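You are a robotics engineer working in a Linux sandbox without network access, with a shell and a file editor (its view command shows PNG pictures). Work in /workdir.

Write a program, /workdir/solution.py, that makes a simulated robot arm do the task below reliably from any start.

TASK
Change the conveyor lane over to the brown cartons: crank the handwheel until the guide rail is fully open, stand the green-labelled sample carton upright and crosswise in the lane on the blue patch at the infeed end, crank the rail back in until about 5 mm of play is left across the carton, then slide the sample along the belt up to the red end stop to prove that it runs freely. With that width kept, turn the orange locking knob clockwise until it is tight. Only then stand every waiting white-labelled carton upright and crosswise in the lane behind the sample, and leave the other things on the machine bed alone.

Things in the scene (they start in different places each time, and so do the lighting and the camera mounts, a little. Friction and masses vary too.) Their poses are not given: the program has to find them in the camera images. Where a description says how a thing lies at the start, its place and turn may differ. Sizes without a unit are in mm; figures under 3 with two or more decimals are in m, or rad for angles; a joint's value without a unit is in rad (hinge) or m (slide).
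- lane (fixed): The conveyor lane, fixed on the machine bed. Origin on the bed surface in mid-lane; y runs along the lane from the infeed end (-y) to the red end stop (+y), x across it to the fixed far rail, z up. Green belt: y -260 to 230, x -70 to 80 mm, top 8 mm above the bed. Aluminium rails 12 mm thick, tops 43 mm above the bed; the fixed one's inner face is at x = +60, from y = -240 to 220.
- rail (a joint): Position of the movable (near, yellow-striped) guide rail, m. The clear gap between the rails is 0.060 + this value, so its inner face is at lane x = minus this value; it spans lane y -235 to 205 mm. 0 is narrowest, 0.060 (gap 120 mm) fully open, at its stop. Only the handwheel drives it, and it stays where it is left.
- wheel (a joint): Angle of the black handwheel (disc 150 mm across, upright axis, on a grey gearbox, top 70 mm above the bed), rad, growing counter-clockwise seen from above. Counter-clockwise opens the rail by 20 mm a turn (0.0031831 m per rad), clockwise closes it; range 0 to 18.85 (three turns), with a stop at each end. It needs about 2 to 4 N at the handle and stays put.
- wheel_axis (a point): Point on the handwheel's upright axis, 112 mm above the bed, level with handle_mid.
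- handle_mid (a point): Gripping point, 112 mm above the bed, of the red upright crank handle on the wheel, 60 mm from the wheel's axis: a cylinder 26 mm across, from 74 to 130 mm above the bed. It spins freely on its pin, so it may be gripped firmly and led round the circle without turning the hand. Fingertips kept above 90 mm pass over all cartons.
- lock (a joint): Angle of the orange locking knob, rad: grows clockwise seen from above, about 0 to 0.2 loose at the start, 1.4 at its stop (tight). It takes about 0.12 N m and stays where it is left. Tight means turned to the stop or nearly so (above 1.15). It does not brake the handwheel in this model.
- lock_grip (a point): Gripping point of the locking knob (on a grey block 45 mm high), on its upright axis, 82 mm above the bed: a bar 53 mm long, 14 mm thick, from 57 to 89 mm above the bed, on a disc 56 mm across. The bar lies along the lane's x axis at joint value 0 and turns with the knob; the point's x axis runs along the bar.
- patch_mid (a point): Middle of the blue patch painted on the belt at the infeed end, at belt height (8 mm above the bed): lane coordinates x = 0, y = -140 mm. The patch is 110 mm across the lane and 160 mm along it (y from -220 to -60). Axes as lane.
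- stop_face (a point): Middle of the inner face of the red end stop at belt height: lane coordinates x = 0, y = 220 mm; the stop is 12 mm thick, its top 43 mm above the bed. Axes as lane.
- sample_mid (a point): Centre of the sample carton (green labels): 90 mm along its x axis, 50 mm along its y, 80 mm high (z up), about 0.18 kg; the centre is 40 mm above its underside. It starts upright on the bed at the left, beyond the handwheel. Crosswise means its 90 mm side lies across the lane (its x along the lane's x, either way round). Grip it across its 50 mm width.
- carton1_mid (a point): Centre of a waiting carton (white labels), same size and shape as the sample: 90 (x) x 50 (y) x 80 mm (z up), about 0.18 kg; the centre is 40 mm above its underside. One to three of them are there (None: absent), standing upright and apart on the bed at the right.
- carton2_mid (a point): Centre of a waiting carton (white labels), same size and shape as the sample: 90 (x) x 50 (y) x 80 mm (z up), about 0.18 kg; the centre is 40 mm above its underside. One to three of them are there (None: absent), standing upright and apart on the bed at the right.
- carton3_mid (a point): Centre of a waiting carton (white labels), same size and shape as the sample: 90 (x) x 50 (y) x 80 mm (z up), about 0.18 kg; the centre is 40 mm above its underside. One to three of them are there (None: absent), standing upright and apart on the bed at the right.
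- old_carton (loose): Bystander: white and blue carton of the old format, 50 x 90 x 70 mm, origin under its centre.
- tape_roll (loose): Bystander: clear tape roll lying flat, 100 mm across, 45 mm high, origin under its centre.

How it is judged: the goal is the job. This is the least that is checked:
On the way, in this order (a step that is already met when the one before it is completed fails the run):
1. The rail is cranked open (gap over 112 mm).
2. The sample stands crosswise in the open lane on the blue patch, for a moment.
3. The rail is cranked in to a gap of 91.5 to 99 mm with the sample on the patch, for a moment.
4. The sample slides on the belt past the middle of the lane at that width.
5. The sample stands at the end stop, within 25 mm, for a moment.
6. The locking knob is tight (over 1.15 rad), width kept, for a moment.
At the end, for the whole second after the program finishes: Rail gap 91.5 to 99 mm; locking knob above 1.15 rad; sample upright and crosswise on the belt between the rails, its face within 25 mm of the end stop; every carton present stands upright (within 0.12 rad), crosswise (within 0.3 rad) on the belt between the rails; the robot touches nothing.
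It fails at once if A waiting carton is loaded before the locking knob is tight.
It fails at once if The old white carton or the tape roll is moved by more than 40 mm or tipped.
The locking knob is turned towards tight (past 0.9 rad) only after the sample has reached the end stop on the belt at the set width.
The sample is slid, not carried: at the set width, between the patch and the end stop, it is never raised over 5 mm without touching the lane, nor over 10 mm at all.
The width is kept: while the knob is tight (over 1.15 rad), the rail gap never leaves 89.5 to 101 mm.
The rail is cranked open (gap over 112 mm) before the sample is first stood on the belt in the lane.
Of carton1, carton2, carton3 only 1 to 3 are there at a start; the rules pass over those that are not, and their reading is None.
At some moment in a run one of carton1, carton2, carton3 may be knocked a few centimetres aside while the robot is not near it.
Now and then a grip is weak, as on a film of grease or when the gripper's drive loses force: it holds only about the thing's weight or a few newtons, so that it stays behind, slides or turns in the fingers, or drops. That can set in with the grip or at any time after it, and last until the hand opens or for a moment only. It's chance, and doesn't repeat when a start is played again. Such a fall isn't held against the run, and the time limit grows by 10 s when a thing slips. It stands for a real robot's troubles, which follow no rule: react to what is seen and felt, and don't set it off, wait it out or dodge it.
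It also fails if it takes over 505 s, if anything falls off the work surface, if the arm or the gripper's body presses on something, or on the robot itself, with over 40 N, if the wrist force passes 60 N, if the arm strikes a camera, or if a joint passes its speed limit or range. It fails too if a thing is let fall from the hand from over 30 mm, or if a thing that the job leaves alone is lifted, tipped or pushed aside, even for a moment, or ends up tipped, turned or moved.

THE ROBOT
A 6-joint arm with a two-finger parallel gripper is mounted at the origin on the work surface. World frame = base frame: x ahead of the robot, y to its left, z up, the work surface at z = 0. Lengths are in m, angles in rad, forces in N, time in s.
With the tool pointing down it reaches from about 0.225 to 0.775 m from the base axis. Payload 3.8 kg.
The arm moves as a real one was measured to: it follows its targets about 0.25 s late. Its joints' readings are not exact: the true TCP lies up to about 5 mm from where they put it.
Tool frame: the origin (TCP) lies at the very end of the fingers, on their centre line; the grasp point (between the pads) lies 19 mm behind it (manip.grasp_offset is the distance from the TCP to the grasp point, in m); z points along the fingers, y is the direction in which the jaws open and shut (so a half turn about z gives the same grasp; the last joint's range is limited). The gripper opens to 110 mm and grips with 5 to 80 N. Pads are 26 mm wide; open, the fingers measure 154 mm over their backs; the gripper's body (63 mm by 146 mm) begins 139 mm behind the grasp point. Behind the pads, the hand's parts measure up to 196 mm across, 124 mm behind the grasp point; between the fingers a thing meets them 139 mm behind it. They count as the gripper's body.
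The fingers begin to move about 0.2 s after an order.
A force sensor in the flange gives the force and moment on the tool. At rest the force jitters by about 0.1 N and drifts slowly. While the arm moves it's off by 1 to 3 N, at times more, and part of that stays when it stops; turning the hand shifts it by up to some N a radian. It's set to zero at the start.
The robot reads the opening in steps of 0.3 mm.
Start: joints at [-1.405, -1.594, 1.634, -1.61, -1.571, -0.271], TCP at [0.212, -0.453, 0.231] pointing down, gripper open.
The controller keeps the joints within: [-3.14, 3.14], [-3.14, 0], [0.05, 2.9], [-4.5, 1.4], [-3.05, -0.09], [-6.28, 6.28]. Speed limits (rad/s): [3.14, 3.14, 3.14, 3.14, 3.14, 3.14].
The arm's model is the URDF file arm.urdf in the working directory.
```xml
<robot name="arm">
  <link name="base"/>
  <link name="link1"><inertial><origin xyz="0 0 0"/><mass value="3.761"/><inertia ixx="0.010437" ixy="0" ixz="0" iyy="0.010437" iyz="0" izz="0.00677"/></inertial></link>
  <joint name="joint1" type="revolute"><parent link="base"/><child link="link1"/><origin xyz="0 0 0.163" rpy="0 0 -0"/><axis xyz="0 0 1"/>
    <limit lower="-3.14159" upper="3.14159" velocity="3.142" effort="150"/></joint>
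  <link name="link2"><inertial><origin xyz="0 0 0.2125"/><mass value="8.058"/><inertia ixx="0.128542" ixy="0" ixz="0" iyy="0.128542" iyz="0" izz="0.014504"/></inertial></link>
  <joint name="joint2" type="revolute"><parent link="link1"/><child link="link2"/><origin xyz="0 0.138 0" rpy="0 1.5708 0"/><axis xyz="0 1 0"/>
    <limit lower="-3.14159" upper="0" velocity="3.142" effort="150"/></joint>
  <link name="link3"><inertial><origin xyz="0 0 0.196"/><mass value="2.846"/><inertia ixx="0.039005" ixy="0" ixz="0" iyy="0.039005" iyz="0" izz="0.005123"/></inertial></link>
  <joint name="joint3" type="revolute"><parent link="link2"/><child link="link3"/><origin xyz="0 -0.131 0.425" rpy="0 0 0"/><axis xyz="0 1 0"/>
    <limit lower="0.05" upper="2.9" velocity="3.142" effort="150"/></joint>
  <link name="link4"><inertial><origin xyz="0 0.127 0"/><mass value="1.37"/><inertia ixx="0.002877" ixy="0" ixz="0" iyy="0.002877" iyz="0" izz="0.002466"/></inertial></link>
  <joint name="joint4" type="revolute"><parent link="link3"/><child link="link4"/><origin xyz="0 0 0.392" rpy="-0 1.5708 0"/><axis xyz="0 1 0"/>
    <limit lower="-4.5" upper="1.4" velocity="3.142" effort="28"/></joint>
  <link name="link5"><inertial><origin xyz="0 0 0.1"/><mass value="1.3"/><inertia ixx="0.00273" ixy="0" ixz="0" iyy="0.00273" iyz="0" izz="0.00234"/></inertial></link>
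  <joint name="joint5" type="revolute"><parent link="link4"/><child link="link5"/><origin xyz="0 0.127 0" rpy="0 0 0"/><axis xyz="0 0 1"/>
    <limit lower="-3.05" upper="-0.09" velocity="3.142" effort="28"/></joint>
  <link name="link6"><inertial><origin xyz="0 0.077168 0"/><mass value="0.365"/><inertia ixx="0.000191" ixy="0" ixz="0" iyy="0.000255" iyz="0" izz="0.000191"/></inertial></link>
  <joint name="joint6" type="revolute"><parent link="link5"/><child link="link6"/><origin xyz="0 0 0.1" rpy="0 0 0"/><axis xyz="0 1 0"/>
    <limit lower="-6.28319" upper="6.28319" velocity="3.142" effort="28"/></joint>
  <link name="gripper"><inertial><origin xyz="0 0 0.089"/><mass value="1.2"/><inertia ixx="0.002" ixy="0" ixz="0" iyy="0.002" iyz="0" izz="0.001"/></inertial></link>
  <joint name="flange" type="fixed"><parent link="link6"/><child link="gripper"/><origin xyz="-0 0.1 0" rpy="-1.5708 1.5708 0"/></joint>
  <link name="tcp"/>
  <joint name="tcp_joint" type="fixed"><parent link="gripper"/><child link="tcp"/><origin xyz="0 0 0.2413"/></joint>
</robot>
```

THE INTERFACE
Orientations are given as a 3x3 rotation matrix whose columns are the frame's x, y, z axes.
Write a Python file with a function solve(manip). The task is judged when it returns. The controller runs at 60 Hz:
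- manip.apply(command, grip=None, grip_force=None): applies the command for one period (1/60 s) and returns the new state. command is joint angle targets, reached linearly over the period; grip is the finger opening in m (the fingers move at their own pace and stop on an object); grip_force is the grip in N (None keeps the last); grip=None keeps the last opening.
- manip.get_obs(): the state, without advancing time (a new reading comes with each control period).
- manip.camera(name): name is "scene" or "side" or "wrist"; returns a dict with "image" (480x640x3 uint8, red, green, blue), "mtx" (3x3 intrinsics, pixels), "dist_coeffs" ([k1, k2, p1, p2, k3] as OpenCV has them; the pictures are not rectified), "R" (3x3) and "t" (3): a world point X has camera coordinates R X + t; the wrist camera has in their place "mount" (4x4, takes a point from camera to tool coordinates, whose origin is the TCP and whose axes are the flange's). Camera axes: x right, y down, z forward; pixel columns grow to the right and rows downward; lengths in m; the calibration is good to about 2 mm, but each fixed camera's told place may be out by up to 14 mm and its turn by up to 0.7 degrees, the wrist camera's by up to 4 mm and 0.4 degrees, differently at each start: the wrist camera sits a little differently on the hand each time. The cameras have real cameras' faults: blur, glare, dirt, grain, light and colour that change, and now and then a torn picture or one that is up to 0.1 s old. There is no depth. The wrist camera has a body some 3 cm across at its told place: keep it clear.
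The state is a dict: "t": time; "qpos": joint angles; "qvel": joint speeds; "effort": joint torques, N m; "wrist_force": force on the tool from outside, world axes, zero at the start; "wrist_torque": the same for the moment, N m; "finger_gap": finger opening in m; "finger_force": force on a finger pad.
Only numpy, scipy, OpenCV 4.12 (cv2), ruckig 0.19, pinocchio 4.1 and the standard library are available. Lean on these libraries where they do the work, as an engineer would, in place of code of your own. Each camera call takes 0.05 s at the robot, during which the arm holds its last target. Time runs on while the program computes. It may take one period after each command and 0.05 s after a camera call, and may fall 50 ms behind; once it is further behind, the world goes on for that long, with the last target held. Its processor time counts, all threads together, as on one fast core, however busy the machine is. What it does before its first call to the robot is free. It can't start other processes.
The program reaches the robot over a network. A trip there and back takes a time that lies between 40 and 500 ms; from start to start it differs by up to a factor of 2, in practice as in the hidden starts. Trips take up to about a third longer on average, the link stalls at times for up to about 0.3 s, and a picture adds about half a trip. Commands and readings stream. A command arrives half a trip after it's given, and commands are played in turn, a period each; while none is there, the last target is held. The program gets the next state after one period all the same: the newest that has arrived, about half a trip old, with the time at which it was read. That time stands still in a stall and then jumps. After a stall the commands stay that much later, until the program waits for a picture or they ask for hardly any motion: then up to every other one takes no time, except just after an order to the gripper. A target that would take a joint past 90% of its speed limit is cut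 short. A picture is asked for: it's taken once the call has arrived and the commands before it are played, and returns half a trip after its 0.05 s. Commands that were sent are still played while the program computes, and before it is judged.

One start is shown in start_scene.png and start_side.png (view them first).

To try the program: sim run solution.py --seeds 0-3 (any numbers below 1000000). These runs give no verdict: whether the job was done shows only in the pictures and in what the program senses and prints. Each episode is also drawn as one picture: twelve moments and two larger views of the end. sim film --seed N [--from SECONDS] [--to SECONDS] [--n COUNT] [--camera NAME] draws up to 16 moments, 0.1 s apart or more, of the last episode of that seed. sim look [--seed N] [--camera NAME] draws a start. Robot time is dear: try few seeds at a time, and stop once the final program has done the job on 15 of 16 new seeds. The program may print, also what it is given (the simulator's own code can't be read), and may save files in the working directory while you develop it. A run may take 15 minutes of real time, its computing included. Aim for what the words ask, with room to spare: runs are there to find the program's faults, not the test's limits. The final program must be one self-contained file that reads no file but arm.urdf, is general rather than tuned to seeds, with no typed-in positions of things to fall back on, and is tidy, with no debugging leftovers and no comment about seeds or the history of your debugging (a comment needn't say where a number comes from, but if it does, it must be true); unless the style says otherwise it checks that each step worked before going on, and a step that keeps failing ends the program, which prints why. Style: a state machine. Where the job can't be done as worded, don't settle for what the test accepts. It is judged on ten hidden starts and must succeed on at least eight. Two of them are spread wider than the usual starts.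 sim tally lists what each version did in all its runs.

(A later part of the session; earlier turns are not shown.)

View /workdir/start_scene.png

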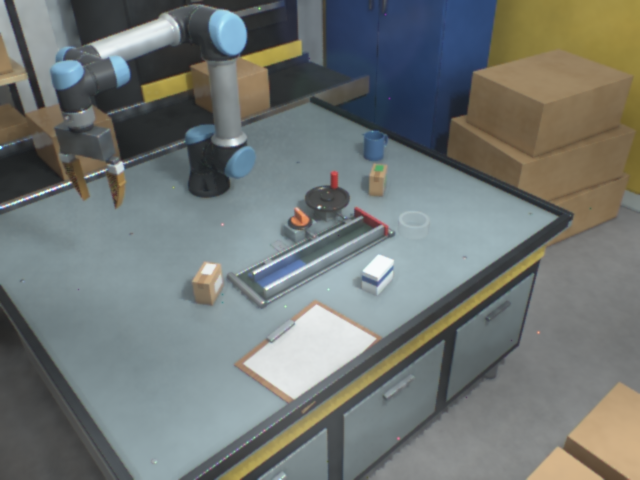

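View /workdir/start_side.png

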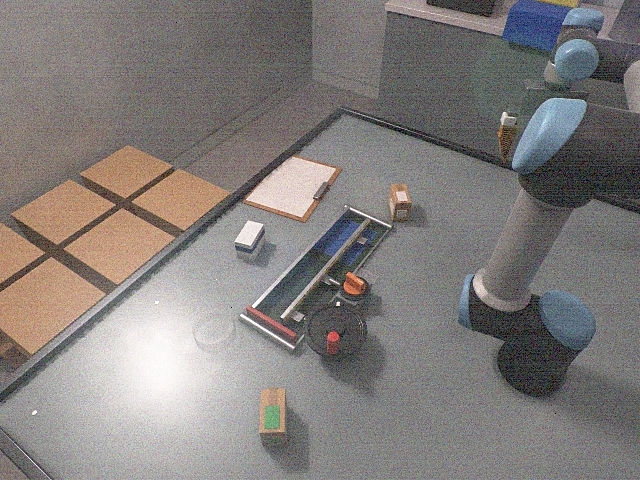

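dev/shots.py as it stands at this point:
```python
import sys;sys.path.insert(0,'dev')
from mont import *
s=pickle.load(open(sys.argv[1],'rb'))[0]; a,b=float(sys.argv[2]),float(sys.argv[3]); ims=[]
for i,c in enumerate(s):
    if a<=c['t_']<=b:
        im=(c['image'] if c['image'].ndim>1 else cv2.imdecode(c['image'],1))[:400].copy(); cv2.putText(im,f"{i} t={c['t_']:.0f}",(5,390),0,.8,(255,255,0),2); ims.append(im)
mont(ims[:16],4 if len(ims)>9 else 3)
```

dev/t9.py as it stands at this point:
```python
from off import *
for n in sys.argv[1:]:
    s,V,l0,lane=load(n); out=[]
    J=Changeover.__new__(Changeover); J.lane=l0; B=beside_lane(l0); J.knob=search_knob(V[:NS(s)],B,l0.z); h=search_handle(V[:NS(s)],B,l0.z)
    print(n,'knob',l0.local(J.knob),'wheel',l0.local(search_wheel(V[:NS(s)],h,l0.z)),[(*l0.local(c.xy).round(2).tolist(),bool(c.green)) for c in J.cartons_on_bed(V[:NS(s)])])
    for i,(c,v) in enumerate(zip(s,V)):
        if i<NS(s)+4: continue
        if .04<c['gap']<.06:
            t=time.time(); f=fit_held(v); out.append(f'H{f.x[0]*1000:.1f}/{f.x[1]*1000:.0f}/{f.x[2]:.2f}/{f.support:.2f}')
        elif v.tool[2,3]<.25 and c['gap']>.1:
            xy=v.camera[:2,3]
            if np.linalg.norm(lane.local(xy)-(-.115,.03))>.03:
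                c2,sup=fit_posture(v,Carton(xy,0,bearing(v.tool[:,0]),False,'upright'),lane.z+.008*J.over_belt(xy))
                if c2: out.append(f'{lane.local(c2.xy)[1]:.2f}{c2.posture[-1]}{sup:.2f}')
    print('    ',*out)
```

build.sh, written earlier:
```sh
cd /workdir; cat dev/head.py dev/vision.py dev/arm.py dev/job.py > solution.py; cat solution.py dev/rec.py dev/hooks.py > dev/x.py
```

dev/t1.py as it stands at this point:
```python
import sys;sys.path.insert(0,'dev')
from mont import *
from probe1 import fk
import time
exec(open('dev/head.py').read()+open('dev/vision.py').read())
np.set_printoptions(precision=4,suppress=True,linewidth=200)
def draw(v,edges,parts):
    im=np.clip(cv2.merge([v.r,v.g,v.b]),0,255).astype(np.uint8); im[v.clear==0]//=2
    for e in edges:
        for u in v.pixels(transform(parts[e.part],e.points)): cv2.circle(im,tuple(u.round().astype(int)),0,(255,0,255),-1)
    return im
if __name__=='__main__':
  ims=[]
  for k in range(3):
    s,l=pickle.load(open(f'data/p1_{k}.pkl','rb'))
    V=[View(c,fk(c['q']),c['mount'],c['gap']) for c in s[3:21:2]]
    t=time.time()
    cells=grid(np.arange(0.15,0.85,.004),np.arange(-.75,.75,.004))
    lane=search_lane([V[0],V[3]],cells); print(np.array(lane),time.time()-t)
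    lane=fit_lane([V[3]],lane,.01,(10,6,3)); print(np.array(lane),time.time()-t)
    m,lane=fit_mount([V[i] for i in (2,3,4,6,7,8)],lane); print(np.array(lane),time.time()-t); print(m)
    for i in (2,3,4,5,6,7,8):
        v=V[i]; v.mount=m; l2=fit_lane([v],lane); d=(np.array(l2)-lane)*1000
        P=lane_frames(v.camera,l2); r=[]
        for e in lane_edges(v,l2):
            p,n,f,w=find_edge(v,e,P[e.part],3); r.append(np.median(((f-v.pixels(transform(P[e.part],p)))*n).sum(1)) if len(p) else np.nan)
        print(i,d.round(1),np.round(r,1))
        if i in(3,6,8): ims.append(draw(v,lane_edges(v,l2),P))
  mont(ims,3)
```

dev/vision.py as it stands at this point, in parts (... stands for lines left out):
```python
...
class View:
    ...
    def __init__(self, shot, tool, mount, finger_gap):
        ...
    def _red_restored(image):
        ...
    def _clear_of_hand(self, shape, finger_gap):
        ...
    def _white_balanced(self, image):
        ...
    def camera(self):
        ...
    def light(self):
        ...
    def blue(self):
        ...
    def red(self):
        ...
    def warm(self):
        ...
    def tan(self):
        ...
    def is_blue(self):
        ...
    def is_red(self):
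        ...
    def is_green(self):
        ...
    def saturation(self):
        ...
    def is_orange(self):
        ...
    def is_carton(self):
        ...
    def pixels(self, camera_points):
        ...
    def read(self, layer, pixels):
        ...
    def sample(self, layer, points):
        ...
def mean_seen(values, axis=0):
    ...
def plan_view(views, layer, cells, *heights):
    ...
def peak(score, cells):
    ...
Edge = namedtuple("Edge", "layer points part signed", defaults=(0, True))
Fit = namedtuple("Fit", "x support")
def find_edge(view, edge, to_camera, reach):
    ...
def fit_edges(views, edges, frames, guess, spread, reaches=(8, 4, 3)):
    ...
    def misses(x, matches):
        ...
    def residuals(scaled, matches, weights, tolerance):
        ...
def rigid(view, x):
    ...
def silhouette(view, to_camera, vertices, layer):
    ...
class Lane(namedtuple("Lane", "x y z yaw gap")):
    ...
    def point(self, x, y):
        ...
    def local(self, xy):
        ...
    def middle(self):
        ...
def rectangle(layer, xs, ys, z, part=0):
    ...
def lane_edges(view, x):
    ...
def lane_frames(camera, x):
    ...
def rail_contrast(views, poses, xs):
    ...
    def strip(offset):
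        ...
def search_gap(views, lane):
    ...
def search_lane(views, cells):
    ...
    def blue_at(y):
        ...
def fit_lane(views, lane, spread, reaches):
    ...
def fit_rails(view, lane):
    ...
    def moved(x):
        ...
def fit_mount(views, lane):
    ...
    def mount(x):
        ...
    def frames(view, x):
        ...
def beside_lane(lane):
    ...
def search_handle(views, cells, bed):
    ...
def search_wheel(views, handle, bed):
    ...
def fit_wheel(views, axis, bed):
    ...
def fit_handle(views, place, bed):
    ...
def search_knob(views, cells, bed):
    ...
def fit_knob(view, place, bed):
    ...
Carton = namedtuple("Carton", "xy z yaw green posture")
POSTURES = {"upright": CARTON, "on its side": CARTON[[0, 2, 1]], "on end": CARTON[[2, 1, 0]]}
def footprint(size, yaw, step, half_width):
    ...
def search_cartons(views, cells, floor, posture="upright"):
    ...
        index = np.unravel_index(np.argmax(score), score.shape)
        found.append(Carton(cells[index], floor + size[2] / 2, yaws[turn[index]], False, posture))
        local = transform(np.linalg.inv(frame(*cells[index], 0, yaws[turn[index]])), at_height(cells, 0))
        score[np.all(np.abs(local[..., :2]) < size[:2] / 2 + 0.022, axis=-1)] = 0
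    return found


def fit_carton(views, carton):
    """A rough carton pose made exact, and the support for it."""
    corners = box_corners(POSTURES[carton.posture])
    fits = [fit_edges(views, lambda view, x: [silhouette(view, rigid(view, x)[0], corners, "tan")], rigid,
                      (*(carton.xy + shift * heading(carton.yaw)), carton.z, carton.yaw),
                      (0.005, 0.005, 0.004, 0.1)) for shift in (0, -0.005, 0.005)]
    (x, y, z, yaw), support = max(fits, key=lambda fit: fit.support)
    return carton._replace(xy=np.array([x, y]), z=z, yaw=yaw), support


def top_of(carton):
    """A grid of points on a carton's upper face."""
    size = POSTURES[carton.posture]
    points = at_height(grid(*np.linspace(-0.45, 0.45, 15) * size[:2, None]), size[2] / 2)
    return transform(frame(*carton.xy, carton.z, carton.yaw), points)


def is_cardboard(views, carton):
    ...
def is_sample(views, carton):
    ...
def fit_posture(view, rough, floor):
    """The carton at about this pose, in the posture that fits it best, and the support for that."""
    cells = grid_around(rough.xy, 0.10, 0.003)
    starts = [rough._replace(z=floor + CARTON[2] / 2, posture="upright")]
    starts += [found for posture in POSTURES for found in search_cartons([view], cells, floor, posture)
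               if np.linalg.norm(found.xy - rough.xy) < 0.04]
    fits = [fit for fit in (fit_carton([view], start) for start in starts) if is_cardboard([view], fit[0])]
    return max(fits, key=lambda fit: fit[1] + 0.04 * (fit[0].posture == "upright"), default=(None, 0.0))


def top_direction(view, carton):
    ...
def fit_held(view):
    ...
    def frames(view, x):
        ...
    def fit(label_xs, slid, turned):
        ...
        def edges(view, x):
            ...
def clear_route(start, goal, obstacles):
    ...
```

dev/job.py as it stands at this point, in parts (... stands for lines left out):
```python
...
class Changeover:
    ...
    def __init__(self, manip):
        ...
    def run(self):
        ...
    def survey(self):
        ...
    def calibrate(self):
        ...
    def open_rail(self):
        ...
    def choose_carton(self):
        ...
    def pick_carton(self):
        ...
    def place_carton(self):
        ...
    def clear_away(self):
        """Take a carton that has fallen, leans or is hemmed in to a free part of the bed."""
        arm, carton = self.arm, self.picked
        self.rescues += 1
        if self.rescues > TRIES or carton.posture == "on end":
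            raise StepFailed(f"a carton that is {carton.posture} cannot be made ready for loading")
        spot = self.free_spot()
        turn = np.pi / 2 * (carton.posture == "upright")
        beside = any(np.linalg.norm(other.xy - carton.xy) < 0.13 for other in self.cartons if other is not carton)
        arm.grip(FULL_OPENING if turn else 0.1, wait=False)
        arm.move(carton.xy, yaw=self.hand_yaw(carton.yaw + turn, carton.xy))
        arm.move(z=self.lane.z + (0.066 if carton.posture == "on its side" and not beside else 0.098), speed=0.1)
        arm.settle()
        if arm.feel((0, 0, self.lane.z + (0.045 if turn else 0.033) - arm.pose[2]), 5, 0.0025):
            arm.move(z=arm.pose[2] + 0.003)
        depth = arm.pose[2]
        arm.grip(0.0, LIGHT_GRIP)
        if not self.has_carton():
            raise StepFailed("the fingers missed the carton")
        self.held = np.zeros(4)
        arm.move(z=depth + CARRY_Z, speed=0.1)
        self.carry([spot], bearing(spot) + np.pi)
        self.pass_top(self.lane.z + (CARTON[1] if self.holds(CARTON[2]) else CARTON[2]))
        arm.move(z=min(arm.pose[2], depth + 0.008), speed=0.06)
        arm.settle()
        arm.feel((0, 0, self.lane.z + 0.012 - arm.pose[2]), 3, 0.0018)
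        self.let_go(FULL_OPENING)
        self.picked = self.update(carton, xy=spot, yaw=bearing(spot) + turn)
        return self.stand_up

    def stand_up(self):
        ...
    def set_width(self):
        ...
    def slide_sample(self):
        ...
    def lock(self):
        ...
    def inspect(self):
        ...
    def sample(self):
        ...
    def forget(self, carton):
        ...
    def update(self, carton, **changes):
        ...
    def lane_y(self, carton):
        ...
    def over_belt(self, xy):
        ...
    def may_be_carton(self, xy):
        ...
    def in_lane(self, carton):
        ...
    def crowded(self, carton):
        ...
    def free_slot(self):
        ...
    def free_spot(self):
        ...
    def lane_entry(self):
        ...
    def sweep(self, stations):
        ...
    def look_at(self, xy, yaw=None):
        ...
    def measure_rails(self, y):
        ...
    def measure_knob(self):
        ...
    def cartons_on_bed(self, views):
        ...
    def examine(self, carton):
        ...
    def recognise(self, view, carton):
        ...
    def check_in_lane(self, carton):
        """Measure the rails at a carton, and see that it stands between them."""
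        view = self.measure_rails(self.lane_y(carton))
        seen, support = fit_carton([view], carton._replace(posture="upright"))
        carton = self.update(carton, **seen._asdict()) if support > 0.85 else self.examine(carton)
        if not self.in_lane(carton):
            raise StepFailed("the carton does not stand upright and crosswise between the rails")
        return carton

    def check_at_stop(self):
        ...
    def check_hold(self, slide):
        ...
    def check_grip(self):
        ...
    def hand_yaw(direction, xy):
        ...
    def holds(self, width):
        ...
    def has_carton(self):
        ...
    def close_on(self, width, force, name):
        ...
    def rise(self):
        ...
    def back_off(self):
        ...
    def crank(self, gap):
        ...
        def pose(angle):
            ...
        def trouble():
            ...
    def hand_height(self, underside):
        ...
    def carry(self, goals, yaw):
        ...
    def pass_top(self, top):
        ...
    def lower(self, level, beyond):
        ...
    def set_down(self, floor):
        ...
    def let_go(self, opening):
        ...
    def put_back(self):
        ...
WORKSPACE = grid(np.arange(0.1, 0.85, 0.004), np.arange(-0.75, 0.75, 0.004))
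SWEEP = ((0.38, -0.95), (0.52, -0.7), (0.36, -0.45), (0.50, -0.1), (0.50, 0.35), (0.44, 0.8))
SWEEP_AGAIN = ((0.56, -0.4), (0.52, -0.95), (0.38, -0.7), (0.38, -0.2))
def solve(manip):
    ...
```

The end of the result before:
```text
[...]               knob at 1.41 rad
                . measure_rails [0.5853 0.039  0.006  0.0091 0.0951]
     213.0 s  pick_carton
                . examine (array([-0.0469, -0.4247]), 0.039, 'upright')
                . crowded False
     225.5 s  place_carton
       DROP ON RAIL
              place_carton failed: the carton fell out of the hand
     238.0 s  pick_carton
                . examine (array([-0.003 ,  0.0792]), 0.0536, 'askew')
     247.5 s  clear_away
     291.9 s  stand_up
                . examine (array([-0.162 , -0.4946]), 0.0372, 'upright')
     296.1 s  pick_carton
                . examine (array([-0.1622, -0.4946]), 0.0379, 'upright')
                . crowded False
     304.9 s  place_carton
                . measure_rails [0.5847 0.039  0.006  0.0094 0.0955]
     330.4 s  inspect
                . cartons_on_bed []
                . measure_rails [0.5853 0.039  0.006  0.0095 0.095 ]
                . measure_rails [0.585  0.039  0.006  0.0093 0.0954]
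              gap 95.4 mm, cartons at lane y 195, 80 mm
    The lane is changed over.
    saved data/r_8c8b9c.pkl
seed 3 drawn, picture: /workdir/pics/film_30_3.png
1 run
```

```bash
cd /workdir; python3 dev/shots.py data/r_5951ed.pkl 236 305
```

View /workdir/m.png

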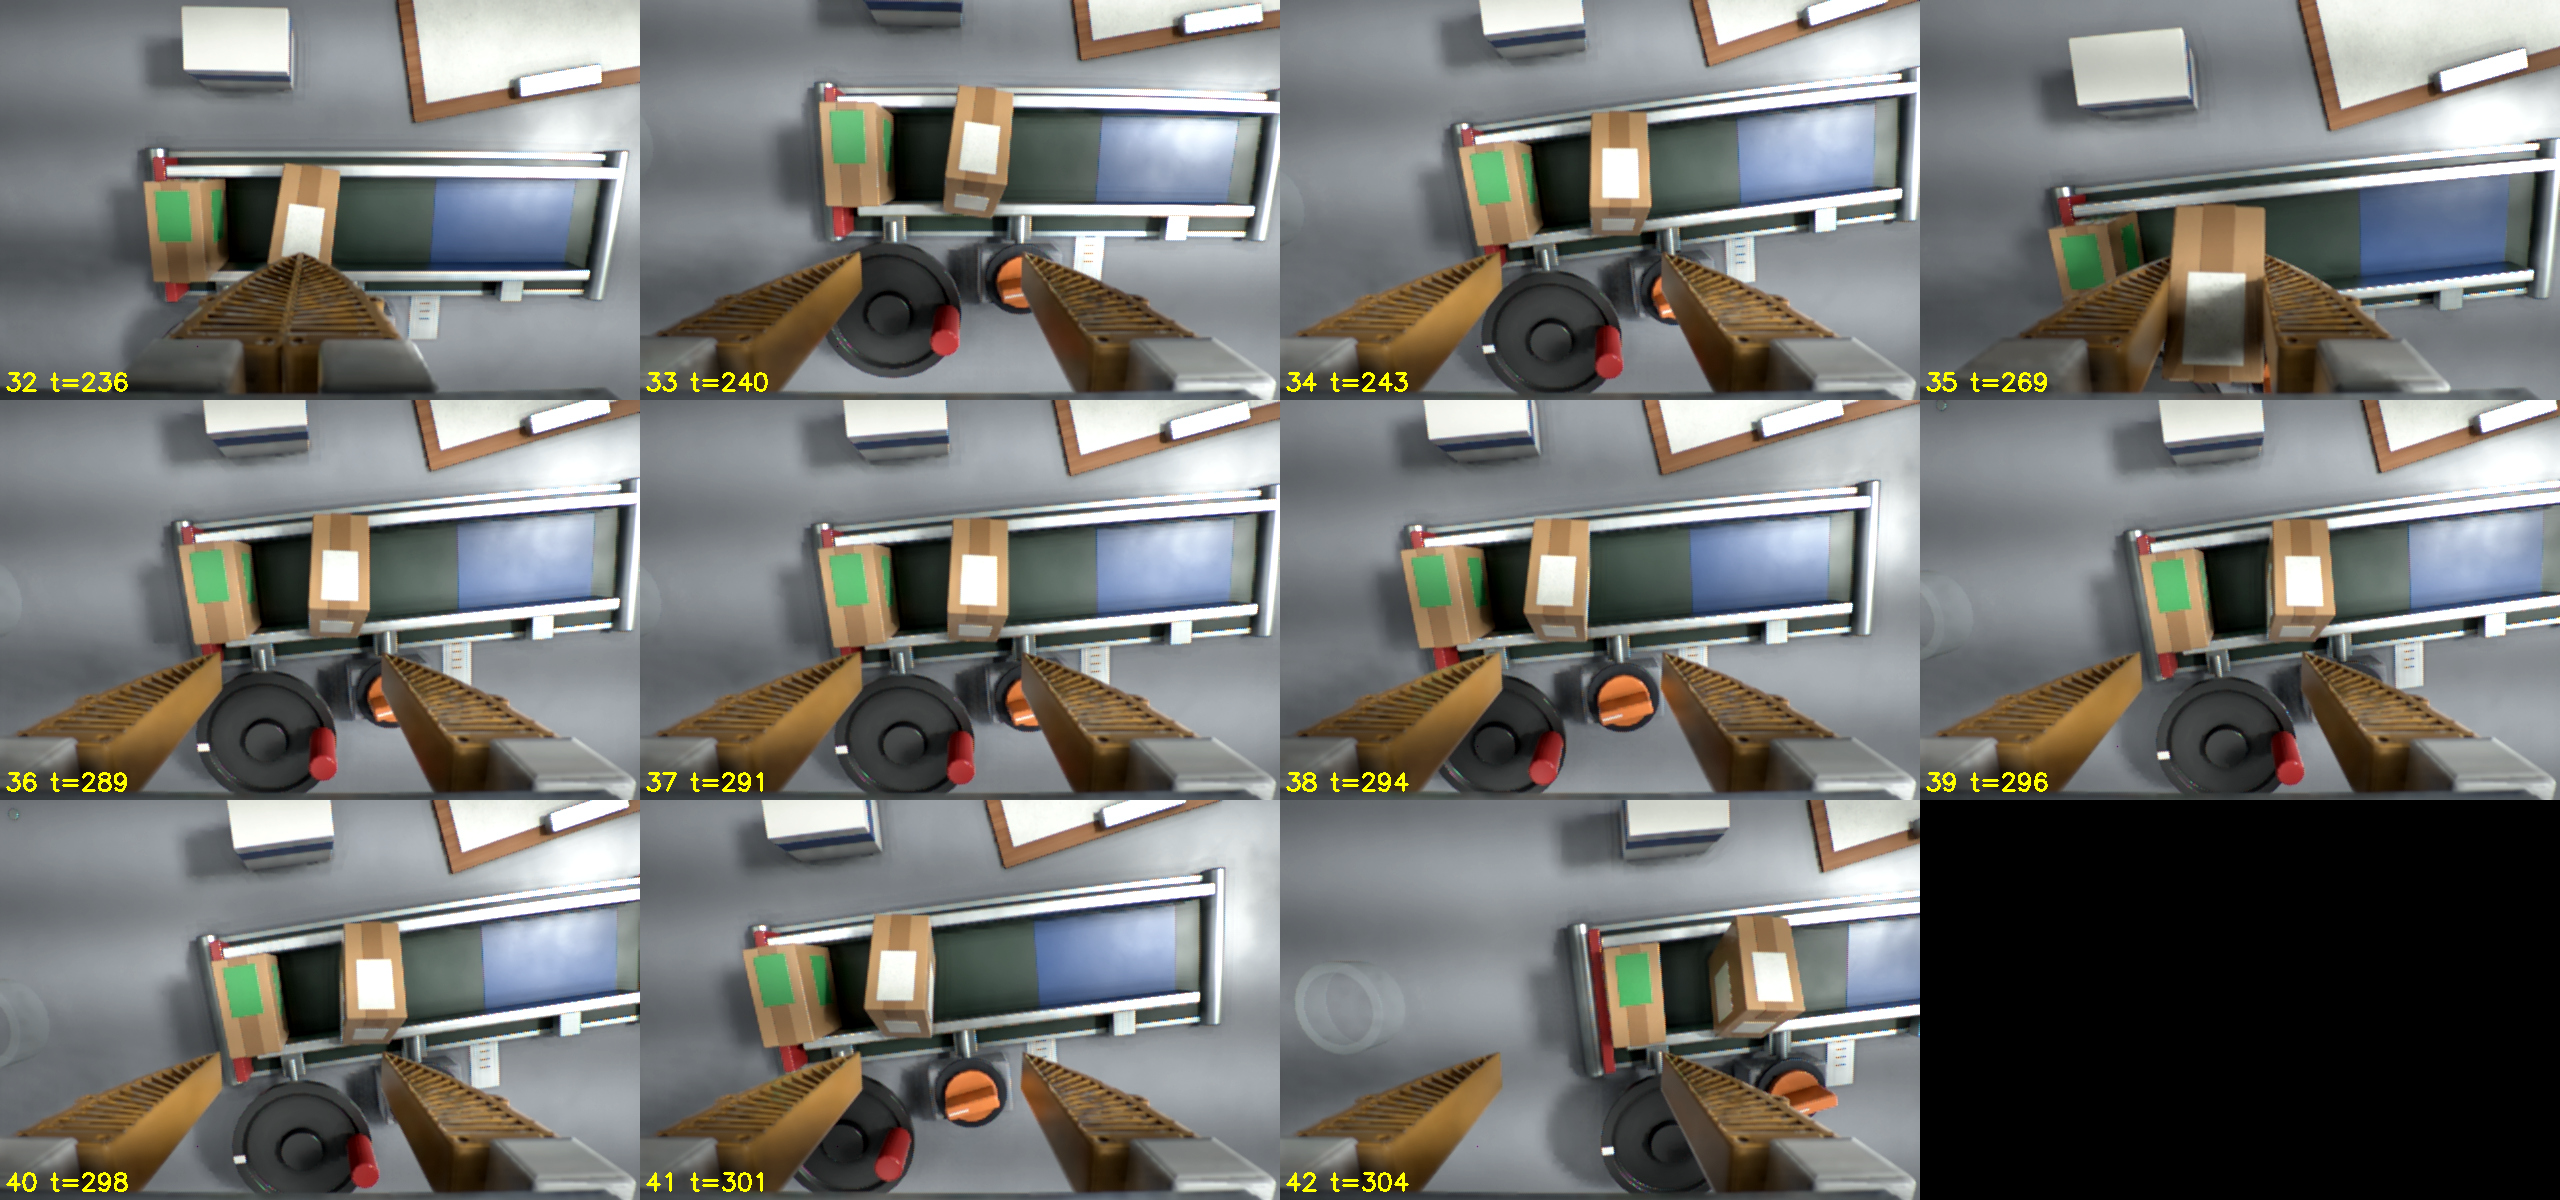

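```bash
cd /workdir; python3 - <<'E'
def sub(s,a,b):
    assert s.count(a)==1,(s.count(a),a); return s.replace(a,b)
s=open('dev/vision.py').read()
a=s.index("def fit_carton"); b=s.index("def top_of")
s=s[:a]+'''def fit_carton(views, carton, lean=0.0):
    """A rough carton pose made exact, and the support for it.  Lean is a guess at how far one end is raised."""
    corners = box_corners(POSTURES[carton.posture])
    spread = (0.005, 0.005, 0.004, 0.1) + ((0.06,) if lean else ())
    fits = [fit_edges(views, lambda view, x: [silhouette(view, rigid(view, x)[0], corners, "tan")], rigid,
                      (*(carton.xy + shift * heading(carton.yaw)), carton.z, carton.yaw, lean)[:len(spread)], spread)
            for shift in (0, -0.005, 0.005)]
    x, support = max(fits, key=lambda fit: fit.support)
    return carton._replace(xy=x[:2], z=x[2], yaw=x[3], posture="askew" if lean else carton.posture), support


'''+s[b:]
s=sub(s,'''    return max(fits, key=lambda fit: fit[1] + 0.04 * (fit[0].posture == "upright"), default=(None, 0.0))
''','''    best, support = max(fits, key=lambda fit: fit[1] + 0.04 * (fit[0].posture == "upright"), default=(None, 0.0))
    if best is not None and support < 0.9:
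        on_rail = best._replace(z=floor + CARTON[2] / 2 + 0.014, posture="upright")
        for lean in (-0.38, 0.38):
            for shift in (-0.008, 0.008):
                leaning = fit_carton([view], on_rail._replace(xy=on_rail.xy + shift * heading(on_rail.yaw)), lean)
                if leaning[1] > support + 0.04:
                    best, support = leaning
    return best, support
''')
open('dev/vision.py','w').write(s)
j=open('dev/job.py').read()
j=sub(j,'if self.rescues > TRIES or carton.posture == "on end":','if self.rescues > (1 if carton.posture == "on end" else 3):')
j=sub(j,"if support > 0.85 else self.examine","if support > 0.87 else self.examine")
open('dev/job.py','w').write(j)
E
sh dev/build.sh; python3 dev/t9.py 5951ed 8c8b9c 3c5acd 879f41 3d79b6 cbc340 941619| sed 's/H[^ ]* //g'; cat dev/job.py | sed -n 1,140p
```

```text
5951ed knob [-0.111  0.029] wheel [-0.1461  0.1701] [(-0.15, 0.35, True), (-0.12, -0.41, False)]
     0.34t0.95 -0.14t1.00 -0.14t1.00 0.20t1.00 -0.37t0.93 -0.37t1.00 0.08w0.97 0.08w0.92 0.08w0.99 0.08w0.96 0.08w0.95 0.23t0.29 -0.34t0.12 -0.30t1.00 -0.30t1.00 0.08t0.92 0.08t0.95 0.20t0.93
8c8b9c knob [-0.114  0.029] wheel [-0.1456  0.1694] [(-0.05, 0.36, True), (0.0, -0.42, False)]
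     0.36t1.00 0.36t1.00 -0.14t1.00 -0.14t1.00 0.19t1.00 -0.42t1.00 0.08w0.99 0.08w1.00 0.19t1.00 -0.49t0.97 -0.49t1.00 0.08t0.99 0.08t0.98 0.20t1.00
3c5acd knob [-0.114  0.038] wheel [-0.1452  0.1691] [(-0.16, -0.32, False), (-0.25, -0.24, False), (-0.03, -0.34, False), (-0.14, 0.33, True)]
     0.32t1.00 -0.14t1.00 -0.14t1.00 0.19t1.00 -0.35t0.99 0.08t1.00 -0.29t0.95 -0.29t1.00 -0.04t1.00 -0.24t1.00 -0.24t1.00 -0.16t1.00 -0.16t1.00 -0.03t1.00 0.08t0.99 0.20t1.00
879f41 knob [-0.114  0.029] wheel [-0.1457  0.1691] [(-0.23, -0.49, False), (-0.06, -0.52, False), (-0.21, 0.38, True), (-0.21, -0.35, False)]
     0.37t1.00 -0.14t1.00 -0.14t1.00 0.19t0.99 -0.53w0.31 -0.53t1.00 0.08t0.98 -0.34t1.00 -0.04t0.98 -0.49t1.00 -0.16t0.99 -0.16t0.97 -0.04t1.00 0.08t0.98 0.20t1.00
3d79b6 knob [-0.114  0.032] wheel [-0.1432  0.1701] [(-0.15, 0.35, True), (-0.13, -0.41, False)]
     0.34t1.00 0.22t0.32 0.32e1.00 -0.34e1.00 -0.34e1.00 -0.35t1.00 -0.14t1.00 -0.14t1.00 0.20t0.96 -0.37t0.90 -0.37t1.00 -0.24t0.85 0.08t0.91 0.08t0.99 0.20t0.92
cbc340 knob [-0.114  0.029] wheel [-0.144  0.172] [(-0.12, -0.45, False), (-0.29, -0.29, False), (-0.25, -0.15, False), (-0.22, 0.41, True)]
     0.40t1.00 -0.14t1.00 -0.14t0.99 0.20t0.93 -0.45t1.00 0.08t0.90 -0.28t0.97 -0.03t0.93 -0.15t1.00 -0.15t0.96 -0.15t0.98 -0.03t0.99 0.08t0.93 0.20t1.00
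941619 knob [-0.114  0.029] wheel [-0.1428  0.1687] [(-0.21, 0.38, True), (-0.05, -0.38, False)]
     0.38t0.98 -0.14t0.96 -0.14t0.93 0.19t0.96 -0.38w0.28 -0.39t0.97 -0.44t1.00 -0.44t0.96 0.08t0.96 0.08t0.88 0.20t0.93
# ---------------------------------------------------------------- the job

class Changeover:
    """The state machine.  A state is a method that returns the next state, or None at the end."""

    def __init__(self, manip):
        self.arm = Arm(manip)
        self.lane = self.wheel = self.handle = self.knob = None
        self.cartons = []           # where cartons were last seen, in the lane and on the bed
        self.locked = False
        self.slot = None            # lane y that the next carton goes to
        self.picked = None          # the carton being fetched, as it stood
        self.held = None            # how it sits in the hand (see fit_held); None if it is not there
        self.rescues = 0
        self.failures = Counter()

    def run(self):
        carton_states = (self.pick_carton, self.place_carton, self.clear_away, self.stand_up, self.inspect)
        state = self.survey
        while state is not None:
            name = state.__name__
            print(f"{self.arm.obs['t']:6.1f} s  {name}")
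            try:
                state = state()
                del self.failures[name]
            except StepFailed as why:
                print(f"          {name} failed: {why}")
                self.failures[name] += 1
                self.back_off()
                if self.failures[name] >= TRIES:
                    print(f"Stopped: {name} failed {TRIES} times in a row, last because {why}.")
                    return
                state = self.choose_carton if state in carton_states else state
        print("The lane is changed over.")

    # ------------------------------------------------------------ states

    def survey(self):
        """Find the lane, its controls and the cartons from high above."""
        views = self.sweep(SWEEP)
        self.lane = fit_lane(views, search_lane(views, WORKSPACE), (0.01, 0.01, 0.003, 0.03, 0.004), (10, 6, 3))
        self.handle = search_handle(views, beside_lane(self.lane), self.lane.z)
        self.wheel = search_wheel(views, self.handle, self.lane.z)
        self.knob = search_knob(views, beside_lane(self.lane), self.lane.z)
        self.cartons = self.cartons_on_bed(views)
        if self.sample() is None:
            raise StepFailed("the sample carton is not in sight")
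        return self.calibrate

    def calibrate(self):
        """Turn the hand above the lane to learn how the camera sits on it."""
        views = []
        for turn in (1.5, 1.0, 0.5, 0.0):
            self.arm.move(self.lane.point(0.02, 0), 0.2, self.lane.yaw + turn * np.pi)
            views.append(self.arm.look())
        self.arm.mount, self.lane = fit_mount(views, self.lane)
        return self.open_rail

    def open_rail(self):
        self.crank(OPEN_GAP)
        self.measure_rails(np.mean(PATCH_Y))
        if self.lane.gap < OPEN_GAP - 0.0025:
            raise StepFailed(f"the gap is only {1000 * self.lane.gap:.1f} mm")
        return self.choose_carton

    def choose_carton(self):
        """Decide which carton to fetch and where it goes: the sample first, the rest once locked."""
        if not self.locked:
            if self.sample() is None:
                self.cartons = self.cartons_on_bed(self.sweep(SWEEP))
            if self.sample() is None:
                raise StepFailed("the sample carton is not in sight")
            self.picked, self.slot = self.sample(), np.mean(PATCH_Y)
            on_patch = self.in_lane(self.picked) and abs(self.lane_y(self.picked) - self.slot) < 0.03
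            return self.set_width if on_patch else self.pick_carton
        waiting = [carton for carton in self.cartons if not carton.green and not self.in_lane(carton)]
        if not waiting:
            return self.inspect
        self.picked = min(waiting, key=lambda carton: np.linalg.norm(carton.xy - self.lane_entry()))
        self.slot = self.free_slot()
        return self.pick_carton

    def pick_carton(self):
        arm = self.arm
        carton = self.picked = self.examine(self.picked)
        if carton.posture != "upright":
            return self.clear_away
        if self.locked and self.in_lane(carton):
            return self.choose_carton
        top, crowded = carton.z + CARTON[2] / 2, self.crowded(carton)
        arm.grip(CARTON_OPENING - 0.008 * crowded, wait=False)
        arm.move(carton.xy, yaw=self.hand_yaw(carton.yaw, carton.xy))
        arm.move(z=top + 0.010 if crowded else top - GRIP_DEPTH, speed=0.15)
        arm.settle()
        if crowded and arm.feel((0, 0, -0.010 - GRIP_DEPTH), 6, 0.0025):
            print("          there is no room for the fingers beside the carton")
            self.rise()
            return self.clear_away
        self.close_on(CARTON[1], LIGHT_GRIP, "carton")
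        self.held = np.zeros(4)
        arm.move(z=self.hand_height(self.lane.z + CARRY_Z), speed=0.15)
        self.check_hold(slide=0.035 if self.failures["pick_carton"] else 0.015)
        return self.place_carton

    def place_carton(self):
        arm, lane = self.arm, self.lane
        x = FIXED_RAIL_X - SET_GAP / 2 - (0.0 if self.locked else 0.001)
        yaw = self.hand_yaw(lane.yaw, lane.point(x, self.slot))
        self.carry([self.lane_entry(), lane.point(x, self.slot)], yaw)
        for nudge in (0.0, -0.002, 0.002, -0.004, 0.004):
            self.check_hold(slide=0.035)
            arm.move(lane.point(x + nudge, self.slot) - self.held[0] * heading(yaw), speed=0.05)
            self.pass_top(lane.z + BELT_Z + CARTON[2])
            if not self.lower(lane.z + RAIL_Z, 0.008):
                break
            print("          the carton met a rail")
            arm.move(z=self.hand_height(lane.z + RAIL_Z + 0.012), speed=0.05)
        else:
            raise StepFailed("the carton does not go between the rails")
        self.set_down(lane.z + BELT_Z)
        placed = self.update(self.picked, xy=lane.point(x, self.slot), z=lane.z + BELT_Z + CARTON[2] / 2, yaw=lane.yaw)
        self.check_in_lane(placed)
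        return self.choose_carton

    def clear_away(self):
        """Take a carton that has fallen, leans or is hemmed in to a free part of the bed."""
        arm, carton = self.arm, self.picked
        self.rescues += 1
        if self.rescues > (1 if carton.posture == "on end" else 3):
            raise StepFailed(f"a carton that is {carton.posture} cannot be made ready for loading")
        spot = self.free_spot()
        turn = np.pi / 2 * (carton.posture == "upright")
        beside = any(np.linalg.norm(other.xy - carton.xy) < 0.13 for other in self.cartons if other is not carton)
        arm.grip(FULL_OPENING if turn else 0.1, wait=False)
        arm.move(carton.xy, yaw=self.hand_yaw(carton.yaw + turn, carton.xy))
        arm.move(z=self.lane.z + (0.066 if carton.posture == "on its side" and not beside else 0.098), speed=0.1)
        arm.settle()
        if arm.feel((0, 0, self.lane.z + (0.045 if turn else 0.033) - arm.pose[2]), 5, 0.0025):
            arm.move(z=arm.pose[2] + 0.003)
        depth = arm.pose[2]
```

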